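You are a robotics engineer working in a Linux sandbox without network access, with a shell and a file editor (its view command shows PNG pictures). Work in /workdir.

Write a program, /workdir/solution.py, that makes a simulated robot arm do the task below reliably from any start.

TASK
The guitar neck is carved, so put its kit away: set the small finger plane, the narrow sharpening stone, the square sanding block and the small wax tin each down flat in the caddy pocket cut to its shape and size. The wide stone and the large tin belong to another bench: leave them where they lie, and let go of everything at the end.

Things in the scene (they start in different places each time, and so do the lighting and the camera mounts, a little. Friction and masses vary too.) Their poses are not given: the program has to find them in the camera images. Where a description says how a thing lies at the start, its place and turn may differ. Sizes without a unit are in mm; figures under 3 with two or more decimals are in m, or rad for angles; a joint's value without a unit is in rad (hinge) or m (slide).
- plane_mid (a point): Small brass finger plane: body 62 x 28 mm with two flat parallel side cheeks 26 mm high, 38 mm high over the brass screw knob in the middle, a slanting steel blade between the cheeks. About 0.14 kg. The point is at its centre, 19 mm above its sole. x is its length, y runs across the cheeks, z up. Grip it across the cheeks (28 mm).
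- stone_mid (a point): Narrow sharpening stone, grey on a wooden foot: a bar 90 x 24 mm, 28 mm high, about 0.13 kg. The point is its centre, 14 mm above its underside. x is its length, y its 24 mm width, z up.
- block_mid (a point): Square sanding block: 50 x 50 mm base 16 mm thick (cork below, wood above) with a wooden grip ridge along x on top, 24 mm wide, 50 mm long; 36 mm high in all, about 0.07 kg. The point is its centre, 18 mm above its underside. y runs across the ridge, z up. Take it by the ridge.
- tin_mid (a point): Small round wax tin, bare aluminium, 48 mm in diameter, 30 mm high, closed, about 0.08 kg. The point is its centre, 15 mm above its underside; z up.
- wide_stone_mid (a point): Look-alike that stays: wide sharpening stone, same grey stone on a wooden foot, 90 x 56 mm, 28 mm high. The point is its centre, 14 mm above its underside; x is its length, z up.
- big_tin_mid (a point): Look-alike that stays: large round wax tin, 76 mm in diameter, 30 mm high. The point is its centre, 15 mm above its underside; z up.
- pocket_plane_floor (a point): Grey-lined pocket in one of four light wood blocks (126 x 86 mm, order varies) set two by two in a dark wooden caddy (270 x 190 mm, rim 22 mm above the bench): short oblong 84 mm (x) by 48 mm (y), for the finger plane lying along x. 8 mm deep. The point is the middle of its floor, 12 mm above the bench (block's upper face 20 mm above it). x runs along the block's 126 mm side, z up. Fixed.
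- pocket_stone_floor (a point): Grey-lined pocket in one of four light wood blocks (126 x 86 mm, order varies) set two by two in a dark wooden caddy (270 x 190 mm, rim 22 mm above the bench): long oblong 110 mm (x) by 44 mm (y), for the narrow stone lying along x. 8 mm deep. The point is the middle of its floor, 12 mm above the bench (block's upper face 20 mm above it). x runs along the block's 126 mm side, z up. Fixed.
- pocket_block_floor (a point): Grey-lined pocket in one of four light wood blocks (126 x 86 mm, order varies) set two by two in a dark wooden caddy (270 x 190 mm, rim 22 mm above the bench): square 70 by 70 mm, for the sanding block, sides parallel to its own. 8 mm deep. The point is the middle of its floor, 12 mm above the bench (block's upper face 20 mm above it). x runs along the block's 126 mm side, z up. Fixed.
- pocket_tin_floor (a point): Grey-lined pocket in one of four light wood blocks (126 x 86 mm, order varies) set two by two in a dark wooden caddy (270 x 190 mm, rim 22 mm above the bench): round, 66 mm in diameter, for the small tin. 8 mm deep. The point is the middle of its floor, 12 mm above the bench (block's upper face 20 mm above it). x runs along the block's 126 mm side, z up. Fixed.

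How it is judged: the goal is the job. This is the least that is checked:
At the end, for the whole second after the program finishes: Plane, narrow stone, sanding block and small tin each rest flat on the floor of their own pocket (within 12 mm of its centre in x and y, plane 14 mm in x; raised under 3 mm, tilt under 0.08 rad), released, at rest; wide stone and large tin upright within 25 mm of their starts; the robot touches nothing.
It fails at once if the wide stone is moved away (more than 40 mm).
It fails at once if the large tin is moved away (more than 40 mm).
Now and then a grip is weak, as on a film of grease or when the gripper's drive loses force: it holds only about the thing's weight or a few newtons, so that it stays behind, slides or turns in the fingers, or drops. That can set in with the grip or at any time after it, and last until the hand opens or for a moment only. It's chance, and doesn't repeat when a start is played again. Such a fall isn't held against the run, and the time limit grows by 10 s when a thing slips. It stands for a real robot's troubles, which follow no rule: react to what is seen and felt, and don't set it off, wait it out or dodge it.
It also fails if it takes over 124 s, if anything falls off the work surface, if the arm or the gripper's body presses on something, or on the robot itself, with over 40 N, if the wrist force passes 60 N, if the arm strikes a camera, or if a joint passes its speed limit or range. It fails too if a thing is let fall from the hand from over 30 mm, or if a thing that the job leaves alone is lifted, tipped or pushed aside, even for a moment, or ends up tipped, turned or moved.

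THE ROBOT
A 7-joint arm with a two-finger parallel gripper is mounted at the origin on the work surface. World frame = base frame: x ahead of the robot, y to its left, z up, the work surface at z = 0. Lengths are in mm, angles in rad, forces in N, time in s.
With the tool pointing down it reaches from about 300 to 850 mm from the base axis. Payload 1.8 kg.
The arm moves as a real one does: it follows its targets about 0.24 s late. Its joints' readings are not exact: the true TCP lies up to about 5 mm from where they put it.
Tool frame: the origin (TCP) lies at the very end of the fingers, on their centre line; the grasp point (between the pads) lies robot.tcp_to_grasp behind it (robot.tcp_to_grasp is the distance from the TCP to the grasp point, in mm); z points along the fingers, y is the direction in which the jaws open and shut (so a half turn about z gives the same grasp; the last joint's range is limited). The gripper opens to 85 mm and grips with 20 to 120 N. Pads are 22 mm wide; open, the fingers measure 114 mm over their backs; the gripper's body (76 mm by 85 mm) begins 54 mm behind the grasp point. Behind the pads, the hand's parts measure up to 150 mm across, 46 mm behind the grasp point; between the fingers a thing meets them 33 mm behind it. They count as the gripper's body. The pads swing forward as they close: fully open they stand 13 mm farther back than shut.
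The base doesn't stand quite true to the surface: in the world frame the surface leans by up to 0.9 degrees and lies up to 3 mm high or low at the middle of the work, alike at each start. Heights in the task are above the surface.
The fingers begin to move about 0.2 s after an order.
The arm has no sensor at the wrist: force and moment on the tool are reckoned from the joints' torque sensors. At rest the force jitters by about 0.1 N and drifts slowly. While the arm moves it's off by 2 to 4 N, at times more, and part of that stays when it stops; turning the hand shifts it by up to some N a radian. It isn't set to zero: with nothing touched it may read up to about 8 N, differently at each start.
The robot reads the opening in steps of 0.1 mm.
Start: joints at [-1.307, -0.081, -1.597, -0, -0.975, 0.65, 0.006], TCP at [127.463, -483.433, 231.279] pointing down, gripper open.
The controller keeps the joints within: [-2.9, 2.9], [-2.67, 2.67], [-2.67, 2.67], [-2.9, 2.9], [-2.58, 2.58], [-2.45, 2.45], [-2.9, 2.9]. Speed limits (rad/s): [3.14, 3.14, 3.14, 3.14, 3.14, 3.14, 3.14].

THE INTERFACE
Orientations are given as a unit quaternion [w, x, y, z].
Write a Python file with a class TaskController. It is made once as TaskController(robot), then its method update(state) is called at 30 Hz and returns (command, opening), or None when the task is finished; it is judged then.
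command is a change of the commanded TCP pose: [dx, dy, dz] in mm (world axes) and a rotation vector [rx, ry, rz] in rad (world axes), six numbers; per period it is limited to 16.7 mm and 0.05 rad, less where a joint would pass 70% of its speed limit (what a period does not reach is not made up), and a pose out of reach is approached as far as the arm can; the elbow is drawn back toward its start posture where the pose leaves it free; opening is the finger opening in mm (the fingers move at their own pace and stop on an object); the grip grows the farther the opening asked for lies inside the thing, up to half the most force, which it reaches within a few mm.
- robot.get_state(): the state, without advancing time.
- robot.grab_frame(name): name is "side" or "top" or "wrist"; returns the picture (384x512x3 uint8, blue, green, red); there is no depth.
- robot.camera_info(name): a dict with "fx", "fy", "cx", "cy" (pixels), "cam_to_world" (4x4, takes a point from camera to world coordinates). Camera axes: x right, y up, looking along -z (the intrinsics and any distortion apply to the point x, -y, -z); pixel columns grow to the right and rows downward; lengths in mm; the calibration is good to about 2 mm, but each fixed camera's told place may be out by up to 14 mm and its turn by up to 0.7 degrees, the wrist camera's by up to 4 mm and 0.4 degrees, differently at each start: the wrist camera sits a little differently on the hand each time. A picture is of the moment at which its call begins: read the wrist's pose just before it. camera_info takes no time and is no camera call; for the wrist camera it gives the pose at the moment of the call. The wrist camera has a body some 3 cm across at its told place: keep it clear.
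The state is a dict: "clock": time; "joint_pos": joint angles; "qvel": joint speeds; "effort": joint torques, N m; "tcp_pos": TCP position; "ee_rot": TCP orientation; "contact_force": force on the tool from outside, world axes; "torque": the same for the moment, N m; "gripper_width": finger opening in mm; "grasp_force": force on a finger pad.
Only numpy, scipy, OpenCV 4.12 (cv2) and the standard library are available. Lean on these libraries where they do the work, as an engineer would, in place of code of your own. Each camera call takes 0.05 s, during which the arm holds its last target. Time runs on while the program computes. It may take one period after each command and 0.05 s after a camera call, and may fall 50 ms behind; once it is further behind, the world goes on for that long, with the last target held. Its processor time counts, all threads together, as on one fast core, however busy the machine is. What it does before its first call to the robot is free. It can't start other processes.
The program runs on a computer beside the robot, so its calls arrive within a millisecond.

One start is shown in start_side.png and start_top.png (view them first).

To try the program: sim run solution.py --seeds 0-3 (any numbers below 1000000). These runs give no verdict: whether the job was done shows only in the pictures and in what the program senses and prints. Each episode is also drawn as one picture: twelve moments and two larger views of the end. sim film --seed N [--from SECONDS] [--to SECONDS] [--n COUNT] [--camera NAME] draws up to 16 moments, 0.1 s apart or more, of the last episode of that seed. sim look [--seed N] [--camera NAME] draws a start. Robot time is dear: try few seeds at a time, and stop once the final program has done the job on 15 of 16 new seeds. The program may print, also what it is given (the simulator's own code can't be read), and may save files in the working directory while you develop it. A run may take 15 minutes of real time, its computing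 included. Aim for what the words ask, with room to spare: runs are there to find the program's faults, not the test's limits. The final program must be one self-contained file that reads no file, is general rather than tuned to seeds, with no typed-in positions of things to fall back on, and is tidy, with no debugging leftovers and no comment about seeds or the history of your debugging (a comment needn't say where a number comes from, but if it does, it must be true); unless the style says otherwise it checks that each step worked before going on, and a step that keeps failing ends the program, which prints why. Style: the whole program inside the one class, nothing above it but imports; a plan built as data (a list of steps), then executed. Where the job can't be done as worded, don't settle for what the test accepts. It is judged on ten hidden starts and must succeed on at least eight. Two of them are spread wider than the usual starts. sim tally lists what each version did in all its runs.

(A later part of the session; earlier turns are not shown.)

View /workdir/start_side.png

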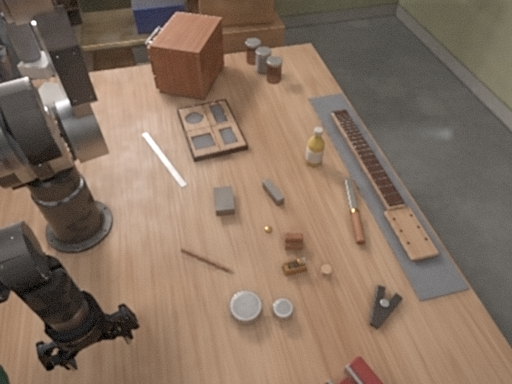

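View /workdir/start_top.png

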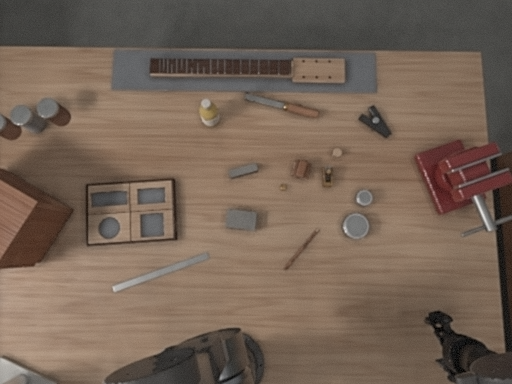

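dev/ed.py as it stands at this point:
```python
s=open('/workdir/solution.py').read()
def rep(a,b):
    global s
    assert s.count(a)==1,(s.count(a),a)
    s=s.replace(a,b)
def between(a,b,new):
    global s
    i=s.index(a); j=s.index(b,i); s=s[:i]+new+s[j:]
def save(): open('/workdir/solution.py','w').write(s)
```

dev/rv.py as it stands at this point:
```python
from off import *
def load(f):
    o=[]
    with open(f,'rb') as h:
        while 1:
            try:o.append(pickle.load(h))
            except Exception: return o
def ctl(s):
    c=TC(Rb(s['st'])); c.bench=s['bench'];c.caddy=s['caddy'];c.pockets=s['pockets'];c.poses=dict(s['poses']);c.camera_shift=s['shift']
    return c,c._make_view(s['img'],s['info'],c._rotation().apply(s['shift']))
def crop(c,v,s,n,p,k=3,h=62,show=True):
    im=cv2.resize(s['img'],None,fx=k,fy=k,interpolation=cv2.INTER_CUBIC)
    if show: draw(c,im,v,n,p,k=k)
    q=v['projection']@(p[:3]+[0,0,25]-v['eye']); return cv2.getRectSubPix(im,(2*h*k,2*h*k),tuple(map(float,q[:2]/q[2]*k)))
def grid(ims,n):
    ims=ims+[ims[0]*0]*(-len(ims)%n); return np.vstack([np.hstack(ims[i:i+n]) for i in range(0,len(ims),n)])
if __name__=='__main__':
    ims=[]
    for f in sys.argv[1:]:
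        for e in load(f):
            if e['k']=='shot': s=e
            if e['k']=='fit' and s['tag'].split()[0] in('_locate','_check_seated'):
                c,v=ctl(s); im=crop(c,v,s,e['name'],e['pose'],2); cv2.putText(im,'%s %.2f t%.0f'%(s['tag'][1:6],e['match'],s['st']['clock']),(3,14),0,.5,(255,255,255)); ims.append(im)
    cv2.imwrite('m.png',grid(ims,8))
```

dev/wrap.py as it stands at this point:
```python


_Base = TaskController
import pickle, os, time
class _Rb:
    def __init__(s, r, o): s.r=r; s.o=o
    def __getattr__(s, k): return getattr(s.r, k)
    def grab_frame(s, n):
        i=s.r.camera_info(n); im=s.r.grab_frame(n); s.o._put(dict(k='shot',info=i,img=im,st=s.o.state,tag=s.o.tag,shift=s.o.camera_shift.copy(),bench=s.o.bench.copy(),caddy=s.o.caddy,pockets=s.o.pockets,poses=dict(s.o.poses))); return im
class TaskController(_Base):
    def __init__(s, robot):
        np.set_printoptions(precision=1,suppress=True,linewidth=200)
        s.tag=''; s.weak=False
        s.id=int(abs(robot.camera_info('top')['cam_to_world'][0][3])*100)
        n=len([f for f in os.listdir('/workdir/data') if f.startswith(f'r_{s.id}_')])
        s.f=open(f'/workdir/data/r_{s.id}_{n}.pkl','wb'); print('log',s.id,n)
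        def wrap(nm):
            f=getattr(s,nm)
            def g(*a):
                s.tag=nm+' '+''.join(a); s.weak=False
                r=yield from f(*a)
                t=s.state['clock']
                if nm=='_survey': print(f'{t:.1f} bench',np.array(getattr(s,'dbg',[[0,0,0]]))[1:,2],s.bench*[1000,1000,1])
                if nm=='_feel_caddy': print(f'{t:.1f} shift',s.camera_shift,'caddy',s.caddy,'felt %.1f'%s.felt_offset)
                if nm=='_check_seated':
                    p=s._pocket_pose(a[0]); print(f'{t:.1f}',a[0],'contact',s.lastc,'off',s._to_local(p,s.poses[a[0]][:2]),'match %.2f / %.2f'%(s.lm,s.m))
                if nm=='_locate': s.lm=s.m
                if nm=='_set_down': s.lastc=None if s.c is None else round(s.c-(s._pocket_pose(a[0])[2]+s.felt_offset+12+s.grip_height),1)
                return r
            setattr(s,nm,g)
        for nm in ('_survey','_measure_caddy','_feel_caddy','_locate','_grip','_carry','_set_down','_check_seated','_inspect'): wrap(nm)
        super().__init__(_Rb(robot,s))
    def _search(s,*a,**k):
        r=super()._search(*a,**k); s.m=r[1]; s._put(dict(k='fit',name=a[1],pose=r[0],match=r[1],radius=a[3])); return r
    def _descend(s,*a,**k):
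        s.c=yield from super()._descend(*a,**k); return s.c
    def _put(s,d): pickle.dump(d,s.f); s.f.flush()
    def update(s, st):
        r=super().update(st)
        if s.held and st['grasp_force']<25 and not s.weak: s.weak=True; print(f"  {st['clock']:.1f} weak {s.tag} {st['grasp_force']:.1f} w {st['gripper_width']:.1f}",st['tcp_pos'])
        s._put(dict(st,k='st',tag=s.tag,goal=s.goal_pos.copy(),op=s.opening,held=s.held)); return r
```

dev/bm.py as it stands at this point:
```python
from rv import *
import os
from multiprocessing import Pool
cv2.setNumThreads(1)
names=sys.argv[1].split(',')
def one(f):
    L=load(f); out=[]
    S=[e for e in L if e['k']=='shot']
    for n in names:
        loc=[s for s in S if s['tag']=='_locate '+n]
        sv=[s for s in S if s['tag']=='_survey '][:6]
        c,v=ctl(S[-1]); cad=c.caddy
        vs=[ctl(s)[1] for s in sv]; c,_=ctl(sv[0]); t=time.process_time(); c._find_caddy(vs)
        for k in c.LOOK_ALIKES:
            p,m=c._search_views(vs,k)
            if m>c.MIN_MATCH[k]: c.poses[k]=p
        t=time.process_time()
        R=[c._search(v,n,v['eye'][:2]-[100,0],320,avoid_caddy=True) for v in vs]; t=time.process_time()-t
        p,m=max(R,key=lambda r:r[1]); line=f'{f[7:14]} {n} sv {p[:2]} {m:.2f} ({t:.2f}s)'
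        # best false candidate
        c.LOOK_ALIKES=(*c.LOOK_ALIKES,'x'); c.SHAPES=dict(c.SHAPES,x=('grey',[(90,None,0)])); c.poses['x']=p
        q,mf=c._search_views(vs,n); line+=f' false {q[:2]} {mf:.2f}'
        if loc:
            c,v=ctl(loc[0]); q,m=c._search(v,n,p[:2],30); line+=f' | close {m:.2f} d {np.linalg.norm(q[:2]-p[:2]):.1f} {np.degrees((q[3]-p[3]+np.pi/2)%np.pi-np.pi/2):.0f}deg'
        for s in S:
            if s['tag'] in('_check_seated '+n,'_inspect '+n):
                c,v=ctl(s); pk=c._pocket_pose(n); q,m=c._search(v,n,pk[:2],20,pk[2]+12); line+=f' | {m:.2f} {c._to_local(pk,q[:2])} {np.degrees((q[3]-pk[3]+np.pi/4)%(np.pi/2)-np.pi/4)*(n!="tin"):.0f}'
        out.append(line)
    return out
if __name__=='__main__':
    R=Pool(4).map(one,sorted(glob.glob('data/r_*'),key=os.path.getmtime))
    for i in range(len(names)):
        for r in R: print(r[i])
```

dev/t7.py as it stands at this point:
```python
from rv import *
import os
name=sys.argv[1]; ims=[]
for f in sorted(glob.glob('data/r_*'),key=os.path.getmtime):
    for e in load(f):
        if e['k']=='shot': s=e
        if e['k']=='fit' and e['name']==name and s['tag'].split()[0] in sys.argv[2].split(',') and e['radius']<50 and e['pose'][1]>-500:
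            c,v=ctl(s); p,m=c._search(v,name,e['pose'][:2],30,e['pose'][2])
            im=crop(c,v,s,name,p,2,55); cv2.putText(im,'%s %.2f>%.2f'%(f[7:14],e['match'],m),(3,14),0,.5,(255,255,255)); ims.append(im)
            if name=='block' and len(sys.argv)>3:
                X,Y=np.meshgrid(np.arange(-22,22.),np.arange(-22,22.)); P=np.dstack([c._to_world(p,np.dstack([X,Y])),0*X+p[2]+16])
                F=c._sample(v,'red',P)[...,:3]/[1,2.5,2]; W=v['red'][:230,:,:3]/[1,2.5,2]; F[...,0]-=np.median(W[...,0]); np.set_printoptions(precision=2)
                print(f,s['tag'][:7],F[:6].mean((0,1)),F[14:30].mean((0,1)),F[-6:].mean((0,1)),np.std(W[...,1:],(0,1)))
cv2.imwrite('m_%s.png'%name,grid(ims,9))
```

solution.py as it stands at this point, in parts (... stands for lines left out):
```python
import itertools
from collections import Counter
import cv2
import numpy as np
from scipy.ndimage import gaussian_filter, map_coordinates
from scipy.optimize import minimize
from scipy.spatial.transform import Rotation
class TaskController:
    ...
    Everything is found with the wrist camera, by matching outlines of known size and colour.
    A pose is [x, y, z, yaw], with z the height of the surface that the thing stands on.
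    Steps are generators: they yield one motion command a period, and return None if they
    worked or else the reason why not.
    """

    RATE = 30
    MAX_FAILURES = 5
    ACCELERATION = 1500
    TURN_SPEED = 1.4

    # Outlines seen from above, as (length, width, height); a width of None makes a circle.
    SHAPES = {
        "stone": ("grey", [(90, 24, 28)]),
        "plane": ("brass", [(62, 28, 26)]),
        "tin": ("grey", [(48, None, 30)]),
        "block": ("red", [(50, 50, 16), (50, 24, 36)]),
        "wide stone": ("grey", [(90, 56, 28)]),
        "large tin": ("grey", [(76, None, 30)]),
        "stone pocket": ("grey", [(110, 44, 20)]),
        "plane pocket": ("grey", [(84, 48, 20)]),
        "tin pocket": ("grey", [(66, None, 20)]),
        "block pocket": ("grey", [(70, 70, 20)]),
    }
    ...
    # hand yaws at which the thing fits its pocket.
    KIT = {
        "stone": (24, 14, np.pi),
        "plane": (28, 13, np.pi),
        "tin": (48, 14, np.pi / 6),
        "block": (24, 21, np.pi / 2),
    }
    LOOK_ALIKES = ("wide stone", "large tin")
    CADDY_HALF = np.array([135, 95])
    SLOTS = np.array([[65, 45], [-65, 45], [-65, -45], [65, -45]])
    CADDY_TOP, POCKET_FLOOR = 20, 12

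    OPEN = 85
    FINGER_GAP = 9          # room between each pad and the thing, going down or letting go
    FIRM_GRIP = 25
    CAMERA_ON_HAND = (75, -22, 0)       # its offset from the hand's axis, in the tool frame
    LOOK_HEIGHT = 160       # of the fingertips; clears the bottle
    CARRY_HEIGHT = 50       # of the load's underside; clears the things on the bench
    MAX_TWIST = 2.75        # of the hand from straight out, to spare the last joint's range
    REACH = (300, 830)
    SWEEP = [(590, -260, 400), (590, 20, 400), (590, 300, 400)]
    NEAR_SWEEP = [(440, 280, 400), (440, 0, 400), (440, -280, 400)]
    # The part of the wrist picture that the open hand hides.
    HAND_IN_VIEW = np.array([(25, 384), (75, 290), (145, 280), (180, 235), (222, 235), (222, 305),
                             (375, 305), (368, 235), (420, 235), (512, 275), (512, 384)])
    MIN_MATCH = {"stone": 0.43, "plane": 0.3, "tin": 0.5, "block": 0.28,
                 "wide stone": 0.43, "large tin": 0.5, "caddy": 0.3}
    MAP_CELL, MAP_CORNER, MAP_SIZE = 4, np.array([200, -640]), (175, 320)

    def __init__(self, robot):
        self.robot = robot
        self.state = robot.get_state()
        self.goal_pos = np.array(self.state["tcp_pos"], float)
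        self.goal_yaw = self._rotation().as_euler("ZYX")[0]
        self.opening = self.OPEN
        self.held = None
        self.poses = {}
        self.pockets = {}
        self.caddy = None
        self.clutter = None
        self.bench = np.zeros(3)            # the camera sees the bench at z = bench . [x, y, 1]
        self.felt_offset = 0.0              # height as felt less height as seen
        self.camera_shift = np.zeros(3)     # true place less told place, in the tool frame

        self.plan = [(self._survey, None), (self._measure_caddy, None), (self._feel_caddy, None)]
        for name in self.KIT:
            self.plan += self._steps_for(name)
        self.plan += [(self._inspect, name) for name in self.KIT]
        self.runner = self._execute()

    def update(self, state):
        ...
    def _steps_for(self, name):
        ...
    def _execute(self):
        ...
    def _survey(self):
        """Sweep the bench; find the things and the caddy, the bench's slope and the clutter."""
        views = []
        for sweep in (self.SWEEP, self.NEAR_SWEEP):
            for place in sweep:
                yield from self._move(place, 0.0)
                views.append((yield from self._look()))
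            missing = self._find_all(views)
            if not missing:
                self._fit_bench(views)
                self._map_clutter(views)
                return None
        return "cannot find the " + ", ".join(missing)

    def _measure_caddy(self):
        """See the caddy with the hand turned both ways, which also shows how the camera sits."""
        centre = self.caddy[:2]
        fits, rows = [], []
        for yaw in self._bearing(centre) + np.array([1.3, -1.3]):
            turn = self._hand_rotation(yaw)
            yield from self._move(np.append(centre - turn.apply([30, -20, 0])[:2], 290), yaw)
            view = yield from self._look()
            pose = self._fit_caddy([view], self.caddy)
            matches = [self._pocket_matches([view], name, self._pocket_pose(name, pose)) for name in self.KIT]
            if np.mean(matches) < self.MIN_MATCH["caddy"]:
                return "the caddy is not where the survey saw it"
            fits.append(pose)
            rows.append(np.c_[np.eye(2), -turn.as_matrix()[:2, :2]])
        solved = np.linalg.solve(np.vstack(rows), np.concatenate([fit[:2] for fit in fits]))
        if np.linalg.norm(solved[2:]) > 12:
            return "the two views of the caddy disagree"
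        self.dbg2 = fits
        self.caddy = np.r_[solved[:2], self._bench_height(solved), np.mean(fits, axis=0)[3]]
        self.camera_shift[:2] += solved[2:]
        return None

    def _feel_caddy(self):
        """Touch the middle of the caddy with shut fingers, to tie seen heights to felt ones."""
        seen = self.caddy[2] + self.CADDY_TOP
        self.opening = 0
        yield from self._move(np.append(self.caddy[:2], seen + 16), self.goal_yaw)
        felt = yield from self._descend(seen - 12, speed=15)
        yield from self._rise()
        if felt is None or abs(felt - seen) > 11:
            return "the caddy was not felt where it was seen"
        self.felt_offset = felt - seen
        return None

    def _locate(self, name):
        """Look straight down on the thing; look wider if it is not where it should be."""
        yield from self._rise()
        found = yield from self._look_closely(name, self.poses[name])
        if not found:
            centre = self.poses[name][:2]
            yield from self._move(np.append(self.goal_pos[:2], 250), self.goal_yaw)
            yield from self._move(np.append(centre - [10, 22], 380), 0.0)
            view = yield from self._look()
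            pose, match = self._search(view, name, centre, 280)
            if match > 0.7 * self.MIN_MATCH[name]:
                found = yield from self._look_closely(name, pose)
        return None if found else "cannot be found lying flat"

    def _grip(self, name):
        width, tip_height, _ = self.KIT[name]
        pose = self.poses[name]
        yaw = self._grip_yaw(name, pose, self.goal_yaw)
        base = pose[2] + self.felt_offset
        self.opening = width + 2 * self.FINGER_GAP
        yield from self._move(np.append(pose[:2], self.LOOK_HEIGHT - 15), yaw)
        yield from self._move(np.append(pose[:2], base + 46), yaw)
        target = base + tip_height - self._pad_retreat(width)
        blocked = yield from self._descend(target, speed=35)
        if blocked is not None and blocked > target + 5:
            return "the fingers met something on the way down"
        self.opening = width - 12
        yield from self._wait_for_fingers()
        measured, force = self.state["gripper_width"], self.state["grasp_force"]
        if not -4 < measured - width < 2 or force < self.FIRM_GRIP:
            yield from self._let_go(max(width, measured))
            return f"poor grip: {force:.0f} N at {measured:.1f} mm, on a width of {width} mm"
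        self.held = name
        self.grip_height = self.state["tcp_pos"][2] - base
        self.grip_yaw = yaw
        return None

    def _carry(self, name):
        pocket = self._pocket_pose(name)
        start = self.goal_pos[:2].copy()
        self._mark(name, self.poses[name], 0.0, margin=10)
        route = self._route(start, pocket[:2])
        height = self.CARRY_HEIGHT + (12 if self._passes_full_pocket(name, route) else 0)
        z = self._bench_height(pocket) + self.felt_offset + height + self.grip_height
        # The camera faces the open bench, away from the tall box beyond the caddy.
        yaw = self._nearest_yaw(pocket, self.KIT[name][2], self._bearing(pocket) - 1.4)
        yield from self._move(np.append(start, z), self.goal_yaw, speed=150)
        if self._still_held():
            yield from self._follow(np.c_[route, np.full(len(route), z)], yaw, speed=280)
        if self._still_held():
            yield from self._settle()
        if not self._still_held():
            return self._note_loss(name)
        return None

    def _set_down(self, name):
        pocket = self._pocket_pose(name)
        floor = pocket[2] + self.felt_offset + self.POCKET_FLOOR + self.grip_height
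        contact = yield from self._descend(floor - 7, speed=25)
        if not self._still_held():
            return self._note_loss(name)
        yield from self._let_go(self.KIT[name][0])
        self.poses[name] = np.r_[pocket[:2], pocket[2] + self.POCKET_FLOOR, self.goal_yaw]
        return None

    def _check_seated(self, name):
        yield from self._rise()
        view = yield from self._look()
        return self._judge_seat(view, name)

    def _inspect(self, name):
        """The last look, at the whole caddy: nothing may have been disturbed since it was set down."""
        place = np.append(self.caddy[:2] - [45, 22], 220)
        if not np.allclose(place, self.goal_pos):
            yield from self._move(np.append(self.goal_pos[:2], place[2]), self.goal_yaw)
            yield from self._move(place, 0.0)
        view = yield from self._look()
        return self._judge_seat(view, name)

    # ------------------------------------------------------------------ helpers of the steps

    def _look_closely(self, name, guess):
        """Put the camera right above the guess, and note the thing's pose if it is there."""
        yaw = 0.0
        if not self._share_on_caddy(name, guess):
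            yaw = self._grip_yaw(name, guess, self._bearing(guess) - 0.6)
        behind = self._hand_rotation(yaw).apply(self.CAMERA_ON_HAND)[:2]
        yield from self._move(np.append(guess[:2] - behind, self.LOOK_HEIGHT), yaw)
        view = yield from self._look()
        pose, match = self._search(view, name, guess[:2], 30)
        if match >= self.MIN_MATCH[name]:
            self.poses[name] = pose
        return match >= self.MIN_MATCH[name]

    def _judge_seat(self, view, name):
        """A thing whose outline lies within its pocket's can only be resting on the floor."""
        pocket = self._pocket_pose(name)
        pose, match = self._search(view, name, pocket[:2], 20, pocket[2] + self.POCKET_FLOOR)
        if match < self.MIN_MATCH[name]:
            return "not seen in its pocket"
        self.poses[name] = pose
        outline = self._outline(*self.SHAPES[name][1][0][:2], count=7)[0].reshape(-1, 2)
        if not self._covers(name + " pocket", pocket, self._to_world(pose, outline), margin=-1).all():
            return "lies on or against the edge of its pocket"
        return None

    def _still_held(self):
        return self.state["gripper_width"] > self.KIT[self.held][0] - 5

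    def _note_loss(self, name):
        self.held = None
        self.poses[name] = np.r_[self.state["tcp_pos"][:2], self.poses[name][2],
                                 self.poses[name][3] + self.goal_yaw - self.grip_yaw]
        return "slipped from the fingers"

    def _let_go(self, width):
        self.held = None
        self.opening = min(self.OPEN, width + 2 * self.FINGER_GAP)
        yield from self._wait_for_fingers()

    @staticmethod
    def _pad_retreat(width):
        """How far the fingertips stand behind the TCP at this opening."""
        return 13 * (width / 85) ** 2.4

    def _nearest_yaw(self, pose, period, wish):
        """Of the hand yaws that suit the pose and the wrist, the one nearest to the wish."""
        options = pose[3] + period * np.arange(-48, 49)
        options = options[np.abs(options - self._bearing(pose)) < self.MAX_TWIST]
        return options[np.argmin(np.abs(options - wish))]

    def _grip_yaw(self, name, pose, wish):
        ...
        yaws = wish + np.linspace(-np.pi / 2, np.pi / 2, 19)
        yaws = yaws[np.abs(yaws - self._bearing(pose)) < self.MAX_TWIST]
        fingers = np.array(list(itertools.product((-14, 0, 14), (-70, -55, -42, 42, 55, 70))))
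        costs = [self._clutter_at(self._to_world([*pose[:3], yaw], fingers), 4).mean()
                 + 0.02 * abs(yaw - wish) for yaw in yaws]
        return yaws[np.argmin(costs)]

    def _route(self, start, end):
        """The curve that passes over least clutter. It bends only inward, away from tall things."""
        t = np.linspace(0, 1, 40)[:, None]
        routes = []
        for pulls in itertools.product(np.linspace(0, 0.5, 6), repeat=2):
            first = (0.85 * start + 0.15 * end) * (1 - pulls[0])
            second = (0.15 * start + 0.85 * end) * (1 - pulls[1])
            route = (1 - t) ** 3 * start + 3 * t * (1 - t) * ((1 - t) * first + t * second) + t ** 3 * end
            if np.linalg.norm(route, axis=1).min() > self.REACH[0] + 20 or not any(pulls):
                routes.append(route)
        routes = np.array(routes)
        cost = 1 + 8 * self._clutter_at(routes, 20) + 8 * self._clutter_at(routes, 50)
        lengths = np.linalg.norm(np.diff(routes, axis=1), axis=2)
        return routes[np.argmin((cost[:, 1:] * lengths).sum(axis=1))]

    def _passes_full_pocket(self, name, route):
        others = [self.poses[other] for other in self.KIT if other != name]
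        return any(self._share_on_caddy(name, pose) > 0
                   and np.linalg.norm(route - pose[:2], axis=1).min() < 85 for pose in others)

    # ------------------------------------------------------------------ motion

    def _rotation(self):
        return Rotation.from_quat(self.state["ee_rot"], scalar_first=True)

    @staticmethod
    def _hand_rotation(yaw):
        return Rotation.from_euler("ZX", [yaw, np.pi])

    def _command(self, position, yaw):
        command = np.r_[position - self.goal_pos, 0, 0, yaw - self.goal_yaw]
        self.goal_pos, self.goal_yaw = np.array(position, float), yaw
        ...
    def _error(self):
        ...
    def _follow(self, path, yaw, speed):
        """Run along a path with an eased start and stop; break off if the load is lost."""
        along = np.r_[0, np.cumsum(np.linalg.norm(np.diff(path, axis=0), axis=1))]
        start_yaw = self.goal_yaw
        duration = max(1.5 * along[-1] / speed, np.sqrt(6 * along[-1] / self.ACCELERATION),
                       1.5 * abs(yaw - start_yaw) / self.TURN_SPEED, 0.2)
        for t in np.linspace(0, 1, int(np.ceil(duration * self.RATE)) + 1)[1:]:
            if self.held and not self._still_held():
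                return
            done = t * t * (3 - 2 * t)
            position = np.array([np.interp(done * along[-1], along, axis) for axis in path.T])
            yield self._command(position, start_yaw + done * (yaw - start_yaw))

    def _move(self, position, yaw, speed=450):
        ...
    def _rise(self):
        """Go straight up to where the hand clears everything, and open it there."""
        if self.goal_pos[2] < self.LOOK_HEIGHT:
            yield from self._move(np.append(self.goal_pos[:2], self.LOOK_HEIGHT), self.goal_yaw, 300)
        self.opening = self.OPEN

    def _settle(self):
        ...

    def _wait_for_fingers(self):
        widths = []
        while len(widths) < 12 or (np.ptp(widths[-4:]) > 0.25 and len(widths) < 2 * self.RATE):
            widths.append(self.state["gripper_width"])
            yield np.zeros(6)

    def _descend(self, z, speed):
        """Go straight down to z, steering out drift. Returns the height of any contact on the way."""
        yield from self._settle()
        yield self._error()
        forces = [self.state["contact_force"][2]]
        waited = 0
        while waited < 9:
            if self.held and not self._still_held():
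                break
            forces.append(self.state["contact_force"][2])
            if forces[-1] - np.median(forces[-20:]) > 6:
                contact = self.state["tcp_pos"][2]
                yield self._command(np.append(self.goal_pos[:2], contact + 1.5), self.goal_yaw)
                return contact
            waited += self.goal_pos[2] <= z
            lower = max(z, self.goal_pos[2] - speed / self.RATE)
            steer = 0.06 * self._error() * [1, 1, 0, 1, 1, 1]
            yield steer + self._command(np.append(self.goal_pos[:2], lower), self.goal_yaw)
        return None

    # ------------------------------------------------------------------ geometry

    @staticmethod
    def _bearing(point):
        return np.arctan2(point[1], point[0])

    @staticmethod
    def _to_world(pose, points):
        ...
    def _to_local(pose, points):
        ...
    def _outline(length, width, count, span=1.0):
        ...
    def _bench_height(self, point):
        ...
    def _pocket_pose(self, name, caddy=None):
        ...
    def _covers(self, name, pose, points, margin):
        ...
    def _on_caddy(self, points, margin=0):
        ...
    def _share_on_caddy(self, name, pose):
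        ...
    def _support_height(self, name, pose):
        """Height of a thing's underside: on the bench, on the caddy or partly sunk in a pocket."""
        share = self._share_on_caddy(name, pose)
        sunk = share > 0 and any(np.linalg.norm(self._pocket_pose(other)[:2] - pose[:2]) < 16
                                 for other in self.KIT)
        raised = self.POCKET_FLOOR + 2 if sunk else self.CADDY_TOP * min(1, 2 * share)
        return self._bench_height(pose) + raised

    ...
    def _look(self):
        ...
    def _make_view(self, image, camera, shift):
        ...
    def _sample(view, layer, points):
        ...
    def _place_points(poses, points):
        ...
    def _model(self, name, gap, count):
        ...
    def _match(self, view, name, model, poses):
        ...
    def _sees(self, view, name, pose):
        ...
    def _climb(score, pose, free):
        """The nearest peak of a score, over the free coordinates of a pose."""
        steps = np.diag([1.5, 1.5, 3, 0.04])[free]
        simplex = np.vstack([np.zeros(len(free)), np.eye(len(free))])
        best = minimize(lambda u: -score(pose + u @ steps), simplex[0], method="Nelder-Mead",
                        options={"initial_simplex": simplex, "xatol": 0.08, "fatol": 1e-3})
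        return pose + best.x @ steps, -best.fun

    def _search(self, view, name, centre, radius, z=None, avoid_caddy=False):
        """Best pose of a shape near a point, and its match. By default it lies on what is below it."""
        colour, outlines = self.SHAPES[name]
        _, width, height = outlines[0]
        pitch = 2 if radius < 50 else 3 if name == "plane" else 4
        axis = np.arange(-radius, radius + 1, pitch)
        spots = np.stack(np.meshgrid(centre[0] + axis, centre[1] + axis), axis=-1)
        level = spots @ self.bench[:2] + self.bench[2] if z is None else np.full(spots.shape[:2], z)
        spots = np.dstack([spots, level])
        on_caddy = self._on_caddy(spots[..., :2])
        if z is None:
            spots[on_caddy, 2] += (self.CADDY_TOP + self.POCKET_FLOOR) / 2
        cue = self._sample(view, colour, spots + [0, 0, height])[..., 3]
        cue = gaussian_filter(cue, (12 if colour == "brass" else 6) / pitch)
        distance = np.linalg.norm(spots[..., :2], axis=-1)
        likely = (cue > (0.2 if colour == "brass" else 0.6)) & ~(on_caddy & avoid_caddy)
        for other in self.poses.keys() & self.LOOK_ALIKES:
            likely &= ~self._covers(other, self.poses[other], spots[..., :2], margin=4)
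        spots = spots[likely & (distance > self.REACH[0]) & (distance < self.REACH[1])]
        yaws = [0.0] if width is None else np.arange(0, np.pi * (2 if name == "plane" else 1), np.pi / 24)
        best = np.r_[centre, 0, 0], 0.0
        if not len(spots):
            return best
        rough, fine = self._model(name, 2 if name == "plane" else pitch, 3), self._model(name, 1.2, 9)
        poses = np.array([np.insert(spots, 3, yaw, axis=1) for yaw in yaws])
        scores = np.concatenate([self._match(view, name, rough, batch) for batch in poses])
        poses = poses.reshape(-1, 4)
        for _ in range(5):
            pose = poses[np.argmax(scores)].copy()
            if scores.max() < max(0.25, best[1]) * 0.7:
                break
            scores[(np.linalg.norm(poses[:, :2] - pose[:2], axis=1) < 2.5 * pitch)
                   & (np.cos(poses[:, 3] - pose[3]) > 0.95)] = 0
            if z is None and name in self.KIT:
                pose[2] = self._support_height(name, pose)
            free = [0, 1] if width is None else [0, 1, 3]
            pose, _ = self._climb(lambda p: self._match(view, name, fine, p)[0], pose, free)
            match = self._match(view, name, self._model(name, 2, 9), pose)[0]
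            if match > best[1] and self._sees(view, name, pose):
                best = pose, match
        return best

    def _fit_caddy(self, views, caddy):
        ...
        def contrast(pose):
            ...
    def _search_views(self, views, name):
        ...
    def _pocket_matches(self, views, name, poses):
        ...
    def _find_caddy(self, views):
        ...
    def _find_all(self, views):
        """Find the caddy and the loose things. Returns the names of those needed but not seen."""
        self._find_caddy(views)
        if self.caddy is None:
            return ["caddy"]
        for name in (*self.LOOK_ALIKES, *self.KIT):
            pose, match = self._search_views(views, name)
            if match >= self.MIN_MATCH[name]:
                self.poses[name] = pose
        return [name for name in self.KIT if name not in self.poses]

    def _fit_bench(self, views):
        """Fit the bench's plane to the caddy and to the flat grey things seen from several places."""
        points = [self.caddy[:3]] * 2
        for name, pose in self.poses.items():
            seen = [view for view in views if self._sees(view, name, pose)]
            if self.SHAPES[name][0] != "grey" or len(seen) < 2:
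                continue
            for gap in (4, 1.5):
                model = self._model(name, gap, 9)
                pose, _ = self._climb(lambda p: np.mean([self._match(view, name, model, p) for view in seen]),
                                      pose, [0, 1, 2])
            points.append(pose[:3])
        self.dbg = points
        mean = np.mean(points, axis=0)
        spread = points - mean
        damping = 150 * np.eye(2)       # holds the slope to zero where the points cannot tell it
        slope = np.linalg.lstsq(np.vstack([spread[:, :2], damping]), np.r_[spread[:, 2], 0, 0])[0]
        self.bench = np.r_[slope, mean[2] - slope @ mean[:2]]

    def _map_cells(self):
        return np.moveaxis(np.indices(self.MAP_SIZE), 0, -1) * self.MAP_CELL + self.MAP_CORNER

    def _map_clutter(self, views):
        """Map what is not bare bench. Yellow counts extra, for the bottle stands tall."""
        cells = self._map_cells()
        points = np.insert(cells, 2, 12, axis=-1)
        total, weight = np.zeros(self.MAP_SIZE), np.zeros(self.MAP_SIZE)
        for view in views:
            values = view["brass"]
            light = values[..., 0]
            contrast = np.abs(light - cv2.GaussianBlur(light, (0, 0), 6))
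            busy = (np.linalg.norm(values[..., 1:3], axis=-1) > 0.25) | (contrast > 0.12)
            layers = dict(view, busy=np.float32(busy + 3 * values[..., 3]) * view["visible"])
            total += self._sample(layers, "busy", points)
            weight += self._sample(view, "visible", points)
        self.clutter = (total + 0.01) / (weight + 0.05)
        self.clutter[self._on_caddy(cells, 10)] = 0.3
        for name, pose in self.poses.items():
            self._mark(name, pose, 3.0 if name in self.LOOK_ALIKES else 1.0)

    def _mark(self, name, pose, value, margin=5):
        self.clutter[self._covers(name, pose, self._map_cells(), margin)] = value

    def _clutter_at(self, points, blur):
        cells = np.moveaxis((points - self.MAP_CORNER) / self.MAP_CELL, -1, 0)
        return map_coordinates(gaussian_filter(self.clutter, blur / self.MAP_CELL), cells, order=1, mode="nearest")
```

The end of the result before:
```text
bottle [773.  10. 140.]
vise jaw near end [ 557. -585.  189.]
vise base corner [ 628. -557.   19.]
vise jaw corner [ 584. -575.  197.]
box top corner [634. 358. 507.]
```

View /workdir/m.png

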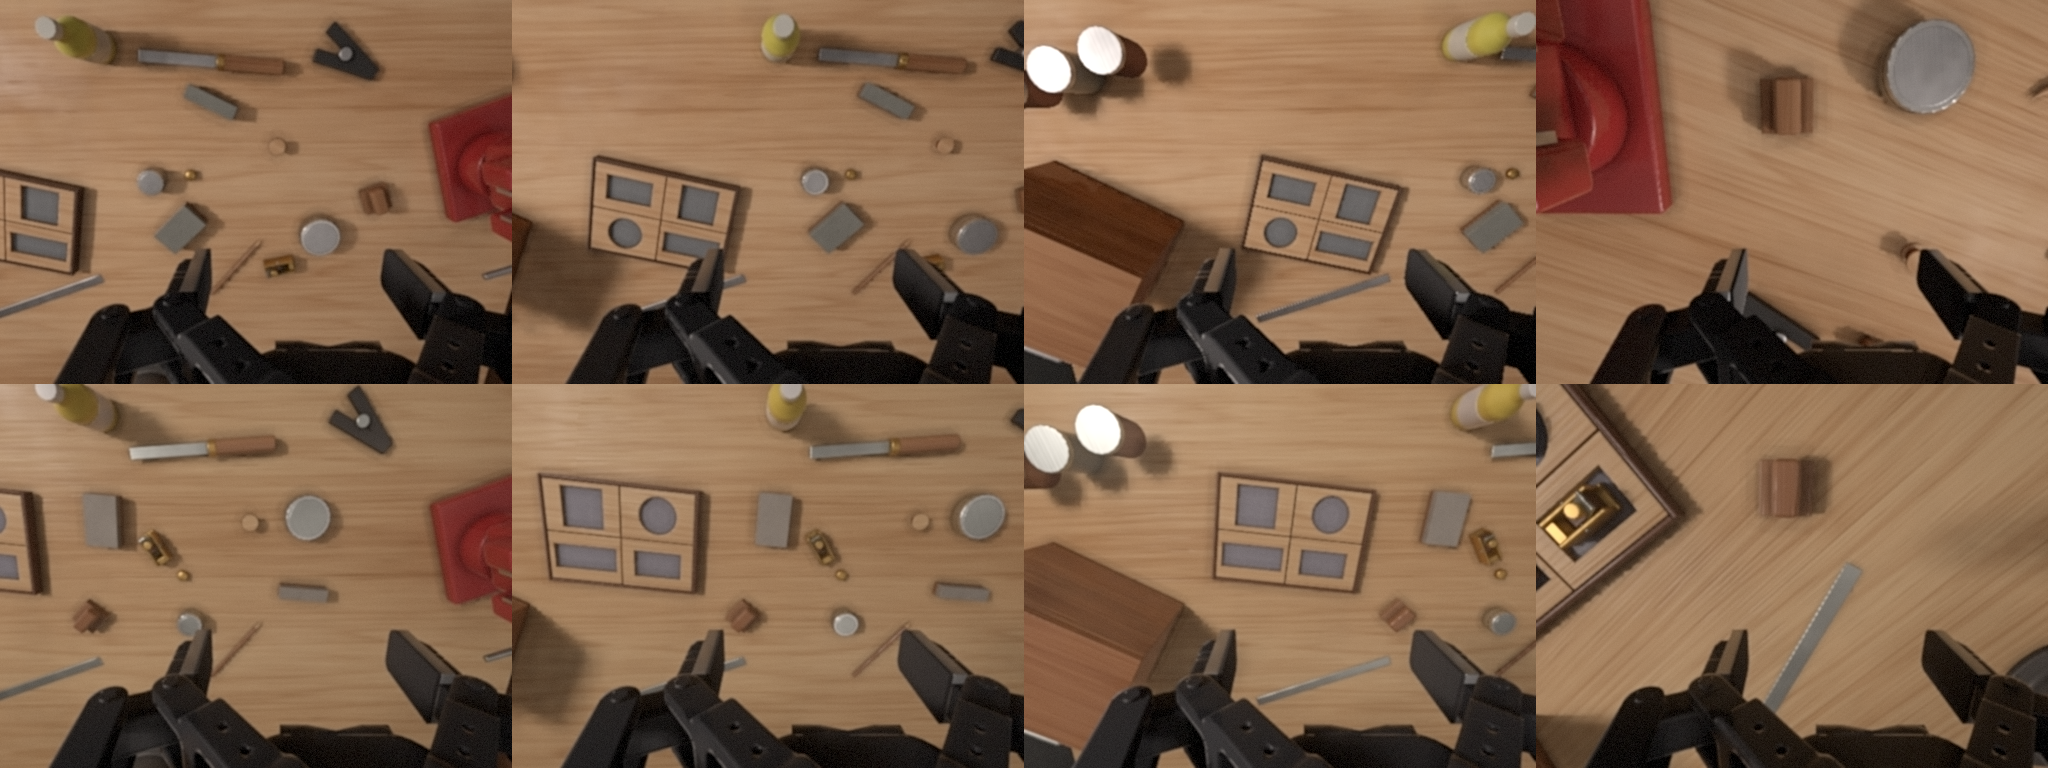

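```bash
cd /workdir; cat > dev/e4.py <<'E'
from ed import *
between('    KIT = {','    LOOK_ALIKES','''    KIT = {
        "stone": (24, 15, np.pi),
        "plane": (28, 14.5, np.pi),
        "tin": (48, 15, np.pi / 12),
        "block": (24, 22, np.pi / 2),
    }
''')
rep("LOOK_HEIGHT = 160       # of the fingertips; clears the bottle","LOOK_HEIGHT = 210       # of the empty hand; clears the bottle and the vice")
between('    REACH = ','    # The part of the wrist','''    REACH = (300, 830)
    SWEEP = [(450, -320, 400), (600, -280, 400), (600, 0, 400), (450, 0, 400), (450, 280, 400), (600, 280, 400)]
''')
between('    MIN_MATCH = ','    MAP_CELL','''    # The least match that counts in a close look; from farther off, a share of it is enough.
    MIN_MATCH = {"stone": 0.45, "plane": 0.35, "tin": 0.52, "block": 0.33,
                 "wide stone": 0.55, "large tin": 0.6, "caddy": 0.3}
    FAR_SHARE = 0.7
''')
rep('MAP_CELL, MAP_CORNER, MAP_SIZE = 4, np.array([200, -640]), (175, 320)','MAP_CELL, MAP_CORNER, MAP_SIZE = 4, np.array([200, -720]), (175, 360)')
rep('''        self.clutter = None
''','''        self.clutter = self.tall = None     # maps of the bench
''')
rep('''        self.held = None
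        self.poses = {}''','''        self.held = None
        self.grip_height = 0.0              # of the TCP above the held thing's underside
        self.poses = {}''')
between('''        views = []
        for sweep''','    def _measure_caddy','''        views = []
        for place in self.SWEEP:
            yield from self._move(place, 0.0)
            views.append((yield from self._look()))
        missing = self._find_all(views)
        if missing:
            return "cannot find the " + ", ".join(missing)
        self._fit_bench(views)
        self._map_bench(views)
        return None

''')
rep('''            if match >= self.MIN_MATCH[name]:
                self.poses[name] = pose
        return [''','''            if match >= self.FAR_SHARE * self.MIN_MATCH[name]:
                self.poses[name] = pose
        return [''')
rep('''        self.dbg2 = fits
''','')
rep('''        self.dbg = points
''','')
rep('damping = 150 *','damping = 300 *')
rep('''        for yaw in self._bearing(centre) + np.array([1.3, -1.3]):''','''        for yaw in self._bearing(centre) + np.array([-1.2, 1.2]):''')
rep("felt = yield from self._descend(seen - 12, speed=15)","felt = yield from self._descend(seen - 12, speed=18)")
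between('    def _locate(','    def _still_held','''    def _locate(self, name):
        """Look straight down on the thing; look wider if it is not where it should be."""
        yield from self._rise()
        found = yield from self._look_closely(name, self.poses[name])
        if not found:
            centre = self.poses[name][:2]
            yield from self._move(self._within_reach(centre - [10, 22], 380), 0.0)
            view = yield from self._look()
            pose, match = self._search(view, name, centre, 280)
            if match >= self.FAR_SHARE * self.MIN_MATCH[name]:
                found = yield from self._look_closely(name, pose)
        return None if found else "cannot be found lying flat"

    def _grip(self, name):
        width, tip_height, _ = self.KIT[name]
        pose = self.poses[name]
        yaw = self._grip_yaw(name, pose, self.goal_yaw)
        base = pose[2] + self.felt_offset
        self.opening = width + 2 * self.FINGER_GAP
        yield from self._move(np.append(pose[:2], self.LOOK_HEIGHT), yaw)
        yield from self._move(np.append(pose[:2], base + 46), yaw)
        target = base + tip_height - self._pad_retreat(width)
        blocked = yield from self._descend(target, speed=35)
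        if blocked is not None and blocked > target + 4:
            return "the fingers met something on the way down"
        self.opening = width - 12
        yield from self._wait_for_fingers()
        measured, force = self.state["gripper_width"], self.state["grasp_force"]
        if not -4 < measured - width < 2 or force < self.FIRM_GRIP:
            yield from self._let_go(max(width, measured))
            return f"poor grip: {force:.0f} N at {measured:.1f} mm, on a width of {width} mm"
        self.held = name
        self.grip_height = self.state["tcp_pos"][2] - base
        self._mark(name, pose, 0.0, margin=10)
        return None

    def _carry(self, name):
        pocket = self._pocket_pose(name)
        start, start_yaw = self.goal_pos[:2].copy(), self.goal_yaw
        route = self._route(start, pocket[:2])
        z = max(self._bench_height(start), pocket[2]) + self.felt_offset + self.grip_height
        z += self.CARRY_HEIGHT + self._extra_height(name, route)
        yaw = self._choose_yaw(pocket, self.KIT[name][2], start_yaw)
        yield from self._move(np.append(start, z), start_yaw, speed=120)
        yield from self._follow(np.c_[route, np.full(len(route), z)], yaw, speed=280)
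        yield from self._settle()
        if self._load_lost():
            self.held = None
            self.poses[name] = np.r_[self.state["tcp_pos"][:2], 0, self.goal_yaw]
            return "slipped from the fingers"
        return None

    def _set_down(self, name):
        """Lower the thing until it touches, but never so far that the fingertips enter the pocket."""
        width = self.KIT[name][0]
        pocket = self._pocket_pose(name)
        bench = pocket[2] + self.felt_offset
        lowest = max(bench + self.POCKET_FLOOR + self.grip_height - 5,
                     bench + self.CADDY_TOP + 2 - self._pad_retreat(width))
        yield from self._descend(lowest, speed=25)
        yield from self._let_go(width)
        self.poses[name] = np.r_[pocket[:2], pocket[2] + self.POCKET_FLOOR, self.goal_yaw]
        return None

    def _check_seated(self, name):
        yield from self._rise()
        return (yield from self._judge_seat(name))

    def _inspect(self, name):
        """The last look, at the whole caddy: nothing may have been disturbed since it was set down."""
        place = np.append(self.caddy[:2] - [45, 22], 300)
        if not np.allclose(place, self.goal_pos):
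            yield from self._move(place, 0.0)
        return (yield from self._judge_seat(name))

    # ------------------------------------------------------------------ helpers of the steps

    def _look_closely(self, name, guess):
        """Put the camera right above the guess, and note the thing's pose if it is there."""
        yaw = self._grip_yaw(name, guess, self.goal_yaw)
        behind = self._hand_rotation(yaw).apply(self.CAMERA_ON_HAND)[:2]
        yield from self._move(self._within_reach(guess[:2] - behind, self.LOOK_HEIGHT), yaw)
        view = yield from self._look()
        pose, match = self._search(view, name, guess[:2], 40)
        if match >= self.MIN_MATCH[name]:
            self.poses[name] = pose
        return match >= self.MIN_MATCH[name]

    def _judge_seat(self, name):
        """Judge from where the hand is, and if that leaves doubt, from right above."""
        pocket = self._pocket_pose(name)
        view = yield from self._look()
        pose, match = self._search(view, name, pocket[:2], 20)
        if match >= self.MIN_MATCH[name] and self._is_seated(name, pose):
            self.poses[name] = pose
        elif not (yield from self._look_closely(name, self.poses[name])):
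            return "not seen in its pocket"
        return None if self._is_seated(name, self.poses[name]) else "lies on or against its pocket's edge"

    def _is_seated(self, name, pose):
        """A thing whose outline lies within its pocket's can only be resting on the floor."""
        outline = self._outline(*self.SHAPES[name][1][0][:2], count=7)[0].reshape(-1, 2)
        return self._covers(name + " pocket", self._pocket_pose(name), self._to_world(pose, outline), -1.5).all()

''')
between('    def _still_held','    @staticmethod\n    def _pad_retreat','''    def _load_lost(self):
        return self.held is not None and self.state["gripper_width"] < self.KIT[self.held][0] - 5

    def _let_go(self, width):
        self.held = None
        self.opening = min(self.OPEN, width + 2 * self.FINGER_GAP)
        yield from self._wait_for_fingers()
        if self.state["gripper_width"] < self.opening - 2:
            # The fingers' backs are pressed against something: ease them off before rising.
            self.opening = self.state["gripper_width"] - 2
            yield from self._wait_for_fingers()

''')
between('    def _nearest_yaw','    def _route','''    def _choose_yaw(self, pose, period, wish):
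        """Of the hand yaws that suit a pose, one that leaves fingers, hand and camera most room."""
        yaws = pose[3] + period * np.arange(-48, 49)
        yaws = yaws[np.abs(yaws - self._bearing(pose)) < self.MAX_TWIST]
        poses = np.c_[np.tile(pose[:3], (len(yaws), 1)), yaws]
        fingers = np.array(list(itertools.product((-14, 0, 14), (-66, -54, -42, 42, 54, 66), [0])))
        bulk = np.array([(75, 22, 0), (100, 22, 0), (0, 70, 0), (0, -70, 0)])
        cost = (self._read_map(self.clutter, self._place_points(poses, fingers), 4).mean(axis=1)
                + self._read_map(self.tall, self._place_points(poses, bulk), 25).sum(axis=1)
                + 0.01 * np.abs(yaws - wish) + 0.01 * np.abs(yaws - self._bearing(pose)))
        return yaws[np.argmin(cost)]

    def _grip_yaw(self, name, pose, wish):
        return self._choose_yaw(pose, self.KIT[name][2] if name == "tin" else np.pi, wish)

    def _within_reach(self, point, z):
        """A place for looking, drawn in to where the arm can stand at that height."""
        radius = np.linalg.norm(point)
        return np.append(point * np.clip(radius, self.REACH[0], self.REACH[1] - 0.3 * z) / radius, z)

''')
rep('''        cost = 1 + 8 * self._clutter_at(routes, 20) + 8 * self._clutter_at(routes, 50)
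''','''        cost = 1 + 10 * self._read_map(self.clutter, routes, 22) + 200 * self._read_map(self.tall, routes, 45)
''')
between('    def _passes_full_pocket','    # ------------------------------------------------------------------ motion','''    def _extra_height(self, name, route):
        """How far above the bench the other things near the route are standing."""
        return max([0] + [pose[2] - self._bench_height(pose) for other, pose in self.poses.items()
                          if other != name and np.linalg.norm(route - pose[:2], axis=1).min() < 100])

''')
rep('''        duration = max(1.5 * along[-1] / speed, np.sqrt(6 * along[-1] / self.ACCELERATION),
                       1.5 * abs(yaw - start_yaw) / self.TURN_SPEED, 0.2)
''','''        twist = yaw - start_yaw - (self._bearing(path[-1]) - self._bearing(path[0]))
        duration = max(1.5 * along[-1] / speed, np.sqrt(6 * along[-1] / self.ACCELERATION),
                       1.5 * abs(yaw - start_yaw) / self.TURN_SPEED, 1.5 * abs(twist) / self.TWIST_SPEED, 0.2)
''')
rep('''    TURN_SPEED = 1.4
''','''    TURN_SPEED, TWIST_SPEED = 1.4, 1.8      # of the hand in the world, and of the last joint
''')
rep('''            if self.held and not self._still_held():
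                return
''','''            if self._load_lost():
                return
''')
rep('self.goal_yaw, 300)','self.goal_yaw)')
between('    def _descend(','    # ------------------------------------------------------------------ geometry','''    def _descend(self, z, speed):
        """Go straight down to z, steering out drift. Returns the height of any contact on the way."""
        yield from self._settle()
        error = self._error()
        error[2] *= abs(error[2]) > 4       # a smaller height error is only the joints' sticking
        yield error
        steps = int(np.ceil((self.goal_pos[2] - z) / speed * self.RATE))
        heights = np.pad(np.linspace(self.goal_pos[2], z, max(steps, 2)), (self.LAG, self.LAG + 2), "edge")
        forces = []
        for due, ordered in zip(heights, heights[self.LAG:]):
            forces.append(self.state["contact_force"][2])
            height = self.state["tcp_pos"][2]
            if forces[-1] - np.median(forces[-20:]) > (4 if height < z + 8 else 6):
                yield self._command(np.append(self.goal_pos[:2], height + 1.5), self.goal_yaw)
                return height
            drift = self._error()
            drift[2] = due - height
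            yield 0.06 * drift + self._command(np.append(self.goal_pos[:2], ordered), self.goal_yaw)
        return None

''')
rep('''    MAX_FAILURES = 5
''','''    LAG = 8                                 # periods by which the arm trails its targets
    MAX_FAILURES = 5
''')
rep('radius, z=None, avoid_caddy=False):','radius, avoid_caddy=False):')
rep('''and its match. By default it lies on what is below it."""''','''standing on what is below it, and its match."""''')
rep('''        level = spots @ self.bench[:2] + self.bench[2] if z is None else np.full(spots.shape[:2], z)
        spots = np.dstack([spots, level])
''','''        spots = np.dstack([spots, spots @ self.bench[:2] + self.bench[2]])
''')
rep('''        if z is None:
            spots[on_caddy, 2] +=''','''        spots[on_caddy, 2] +=''')
rep('if z is None and name in self.KIT:','if name in self.KIT:')
rep('raised = self.POCKET_FLOOR + 2 if sunk','raised = self.POCKET_FLOOR + 1 if sunk')
between('    def _map_clutter','    def _mark','''    def _map_bench(self, views):
        """Map what is not bare bench. Whatever is large and unknown is taken to be tall."""
        cells = self._map_cells()
        points = np.insert(cells, 2, 12, axis=-1)
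        total, weight = np.zeros(self.MAP_SIZE), np.zeros(self.MAP_SIZE)
        for view in views:
            values = view["grey"]
            contrast = np.abs(values[..., 0] - cv2.GaussianBlur(values[..., 0], (0, 0), 6))
            busy = (np.linalg.norm(values[..., 1:3], axis=-1) > 0.22) | (contrast > 0.1)
            total += self._sample(dict(view, busy=busy * view["visible"]), "busy", points)
            weight += self._sample(view, "visible", points)
        self.clutter = total / (weight + 0.01)
        unknown = (self.clutter > 0.5) & ~self._on_caddy(cells, 15)
        for name, pose in self.poses.items():
            unknown &= ~self._covers(name, pose, cells, 15)
        disc = cv2.getStructuringElement(cv2.MORPH_ELLIPSE, (9, 9))
        self.tall = np.float64(cv2.morphologyEx(np.uint8(unknown), cv2.MORPH_OPEN, disc))
        self.clutter[self._on_caddy(cells, 10)] = 0.3
        for name, pose in self.poses.items():
            self._mark(name, pose, 3.0 if name in self.LOOK_ALIKES else 1.0)

''')
s2=open('/workdir/solution.py').read()
import ed
ed.s=ed.s[:ed.s.index('    def _clutter_at')]+'''    def _read_map(self, grid, points, blur):
        cells = np.moveaxis((points[..., :2] - self.MAP_CORNER) / self.MAP_CELL, -1, 0)
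        return map_coordinates(gaussian_filter(grid, blur / self.MAP_CELL), cells, order=1, mode="nearest")
'''
save()
E
python3 dev/e4.py; sed -i "s/np.array(getattr(s,'dbg',\[\[0,0,0\]\]))\[1:,2\],//" dev/wrap.py; sed -i 's/,20,pk\[2\]+12)/,20)/' dev/bm.py; sed -i "s/,30,e\['pose'\]\[2\])/,30)/" dev/t7.py
cat > dev/t10.py <<'E'
from rv import *
import os
ims=[]
for f in sorted(glob.glob('data/r_*'),key=os.path.getmtime)[-12:]:
    sv=[e for e in load(f) if e['k']=='shot' and e['tag']=='_survey '][:6]
    vs=[ctl(s)[1] for s in sv]; c,_=ctl(sv[0]); t=time.process_time(); miss=c._find_all(vs); c._fit_bench(vs); c._map_bench(vs); print(f,miss,list(c.poses),time.process_time()-t)
    m=np.dstack([np.clip(c.clutter*128,0,255)]*3); m[c.tall>0]=(0,0,255); m=np.ascontiguousarray(cv2.resize(np.uint8(m)[::-1,::-1],None,fx=1.75,fy=1.75))
    px=lambda r:np.int32(np.c_[(360-(r[:,1]+720)/4)*1.75,(175-(r[:,0]-200)/4)*1.75])
    for n in c.KIT:
        if n in miss: continue
        p=c.poses[n]; k=c._pocket_pose(n); y=c._grip_yaw(n,p,0); c._mark(n,p,0,10); y2=c._choose_yaw(k,c.KIT[n][2],y)
        cv2.polylines(m,[px(c._route(p[:2],k[:2]))],False,(0,255,0))
        for q,yy in((p,y),(k,y2)): cv2.polylines(m,[px(c._to_world([*q[:3],yy],[(0,50),(0,-50),(0,0),(75,22)]))],False,(255,200,0))
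    ims.append(m)
cv2.imwrite('m.png',grid(ims,3))
E
OMP_NUM_THREADS=1 python3 dev/t10.py
```

View /workdir/m.png

```text
data/r_28745_0.pkl [] ['wide stone', 'large tin', 'stone', 'plane', 'tin', 'block'] 1.308292669
data/r_29888_0.pkl [] ['wide stone', 'large tin', 'stone', 'plane', 'tin', 'block'] 2.48957694
data/r_31527_0.pkl [] ['wide stone', 'stone', 'plane', 'tin', 'block'] 1.3899765989999997
data/r_32249_0.pkl [] ['wide stone', 'large tin', 'stone', 'plane', 'tin', 'block'] 1.7230083300000008
data/r_27956_0.pkl ['block'] ['wide stone', 'large tin', 'stone', 'plane', 'tin'] 1.5272758989999993
data/r_32068_0.pkl [] ['wide stone', 'large tin', 'stone', 'plane', 'tin', 'block'] 1.4476397100000007
data/r_30432_0.pkl [] ['wide stone', 'large tin', 'stone', 'plane', 'tin', 'block'] 2.425652789000001
data/r_32630_0.pkl [] ['wide stone', 'large tin', 'stone', 'plane', 'tin', 'block'] 1.4767417700000003
data/r_30429_0.pkl [] ['wide stone', 'large tin', 'stone', 'plane', 'tin', 'block'] 1.5030341889999992
data/r_29148_0.pkl [] ['wide stone', 'large tin', 'stone', 'plane', 'tin', 'block'] 1.627513650000001
data/r_32305_0.pkl [] ['wide stone', 'large tin', 'stone', 'plane', 'tin', 'block'] 1.498059958999999
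```

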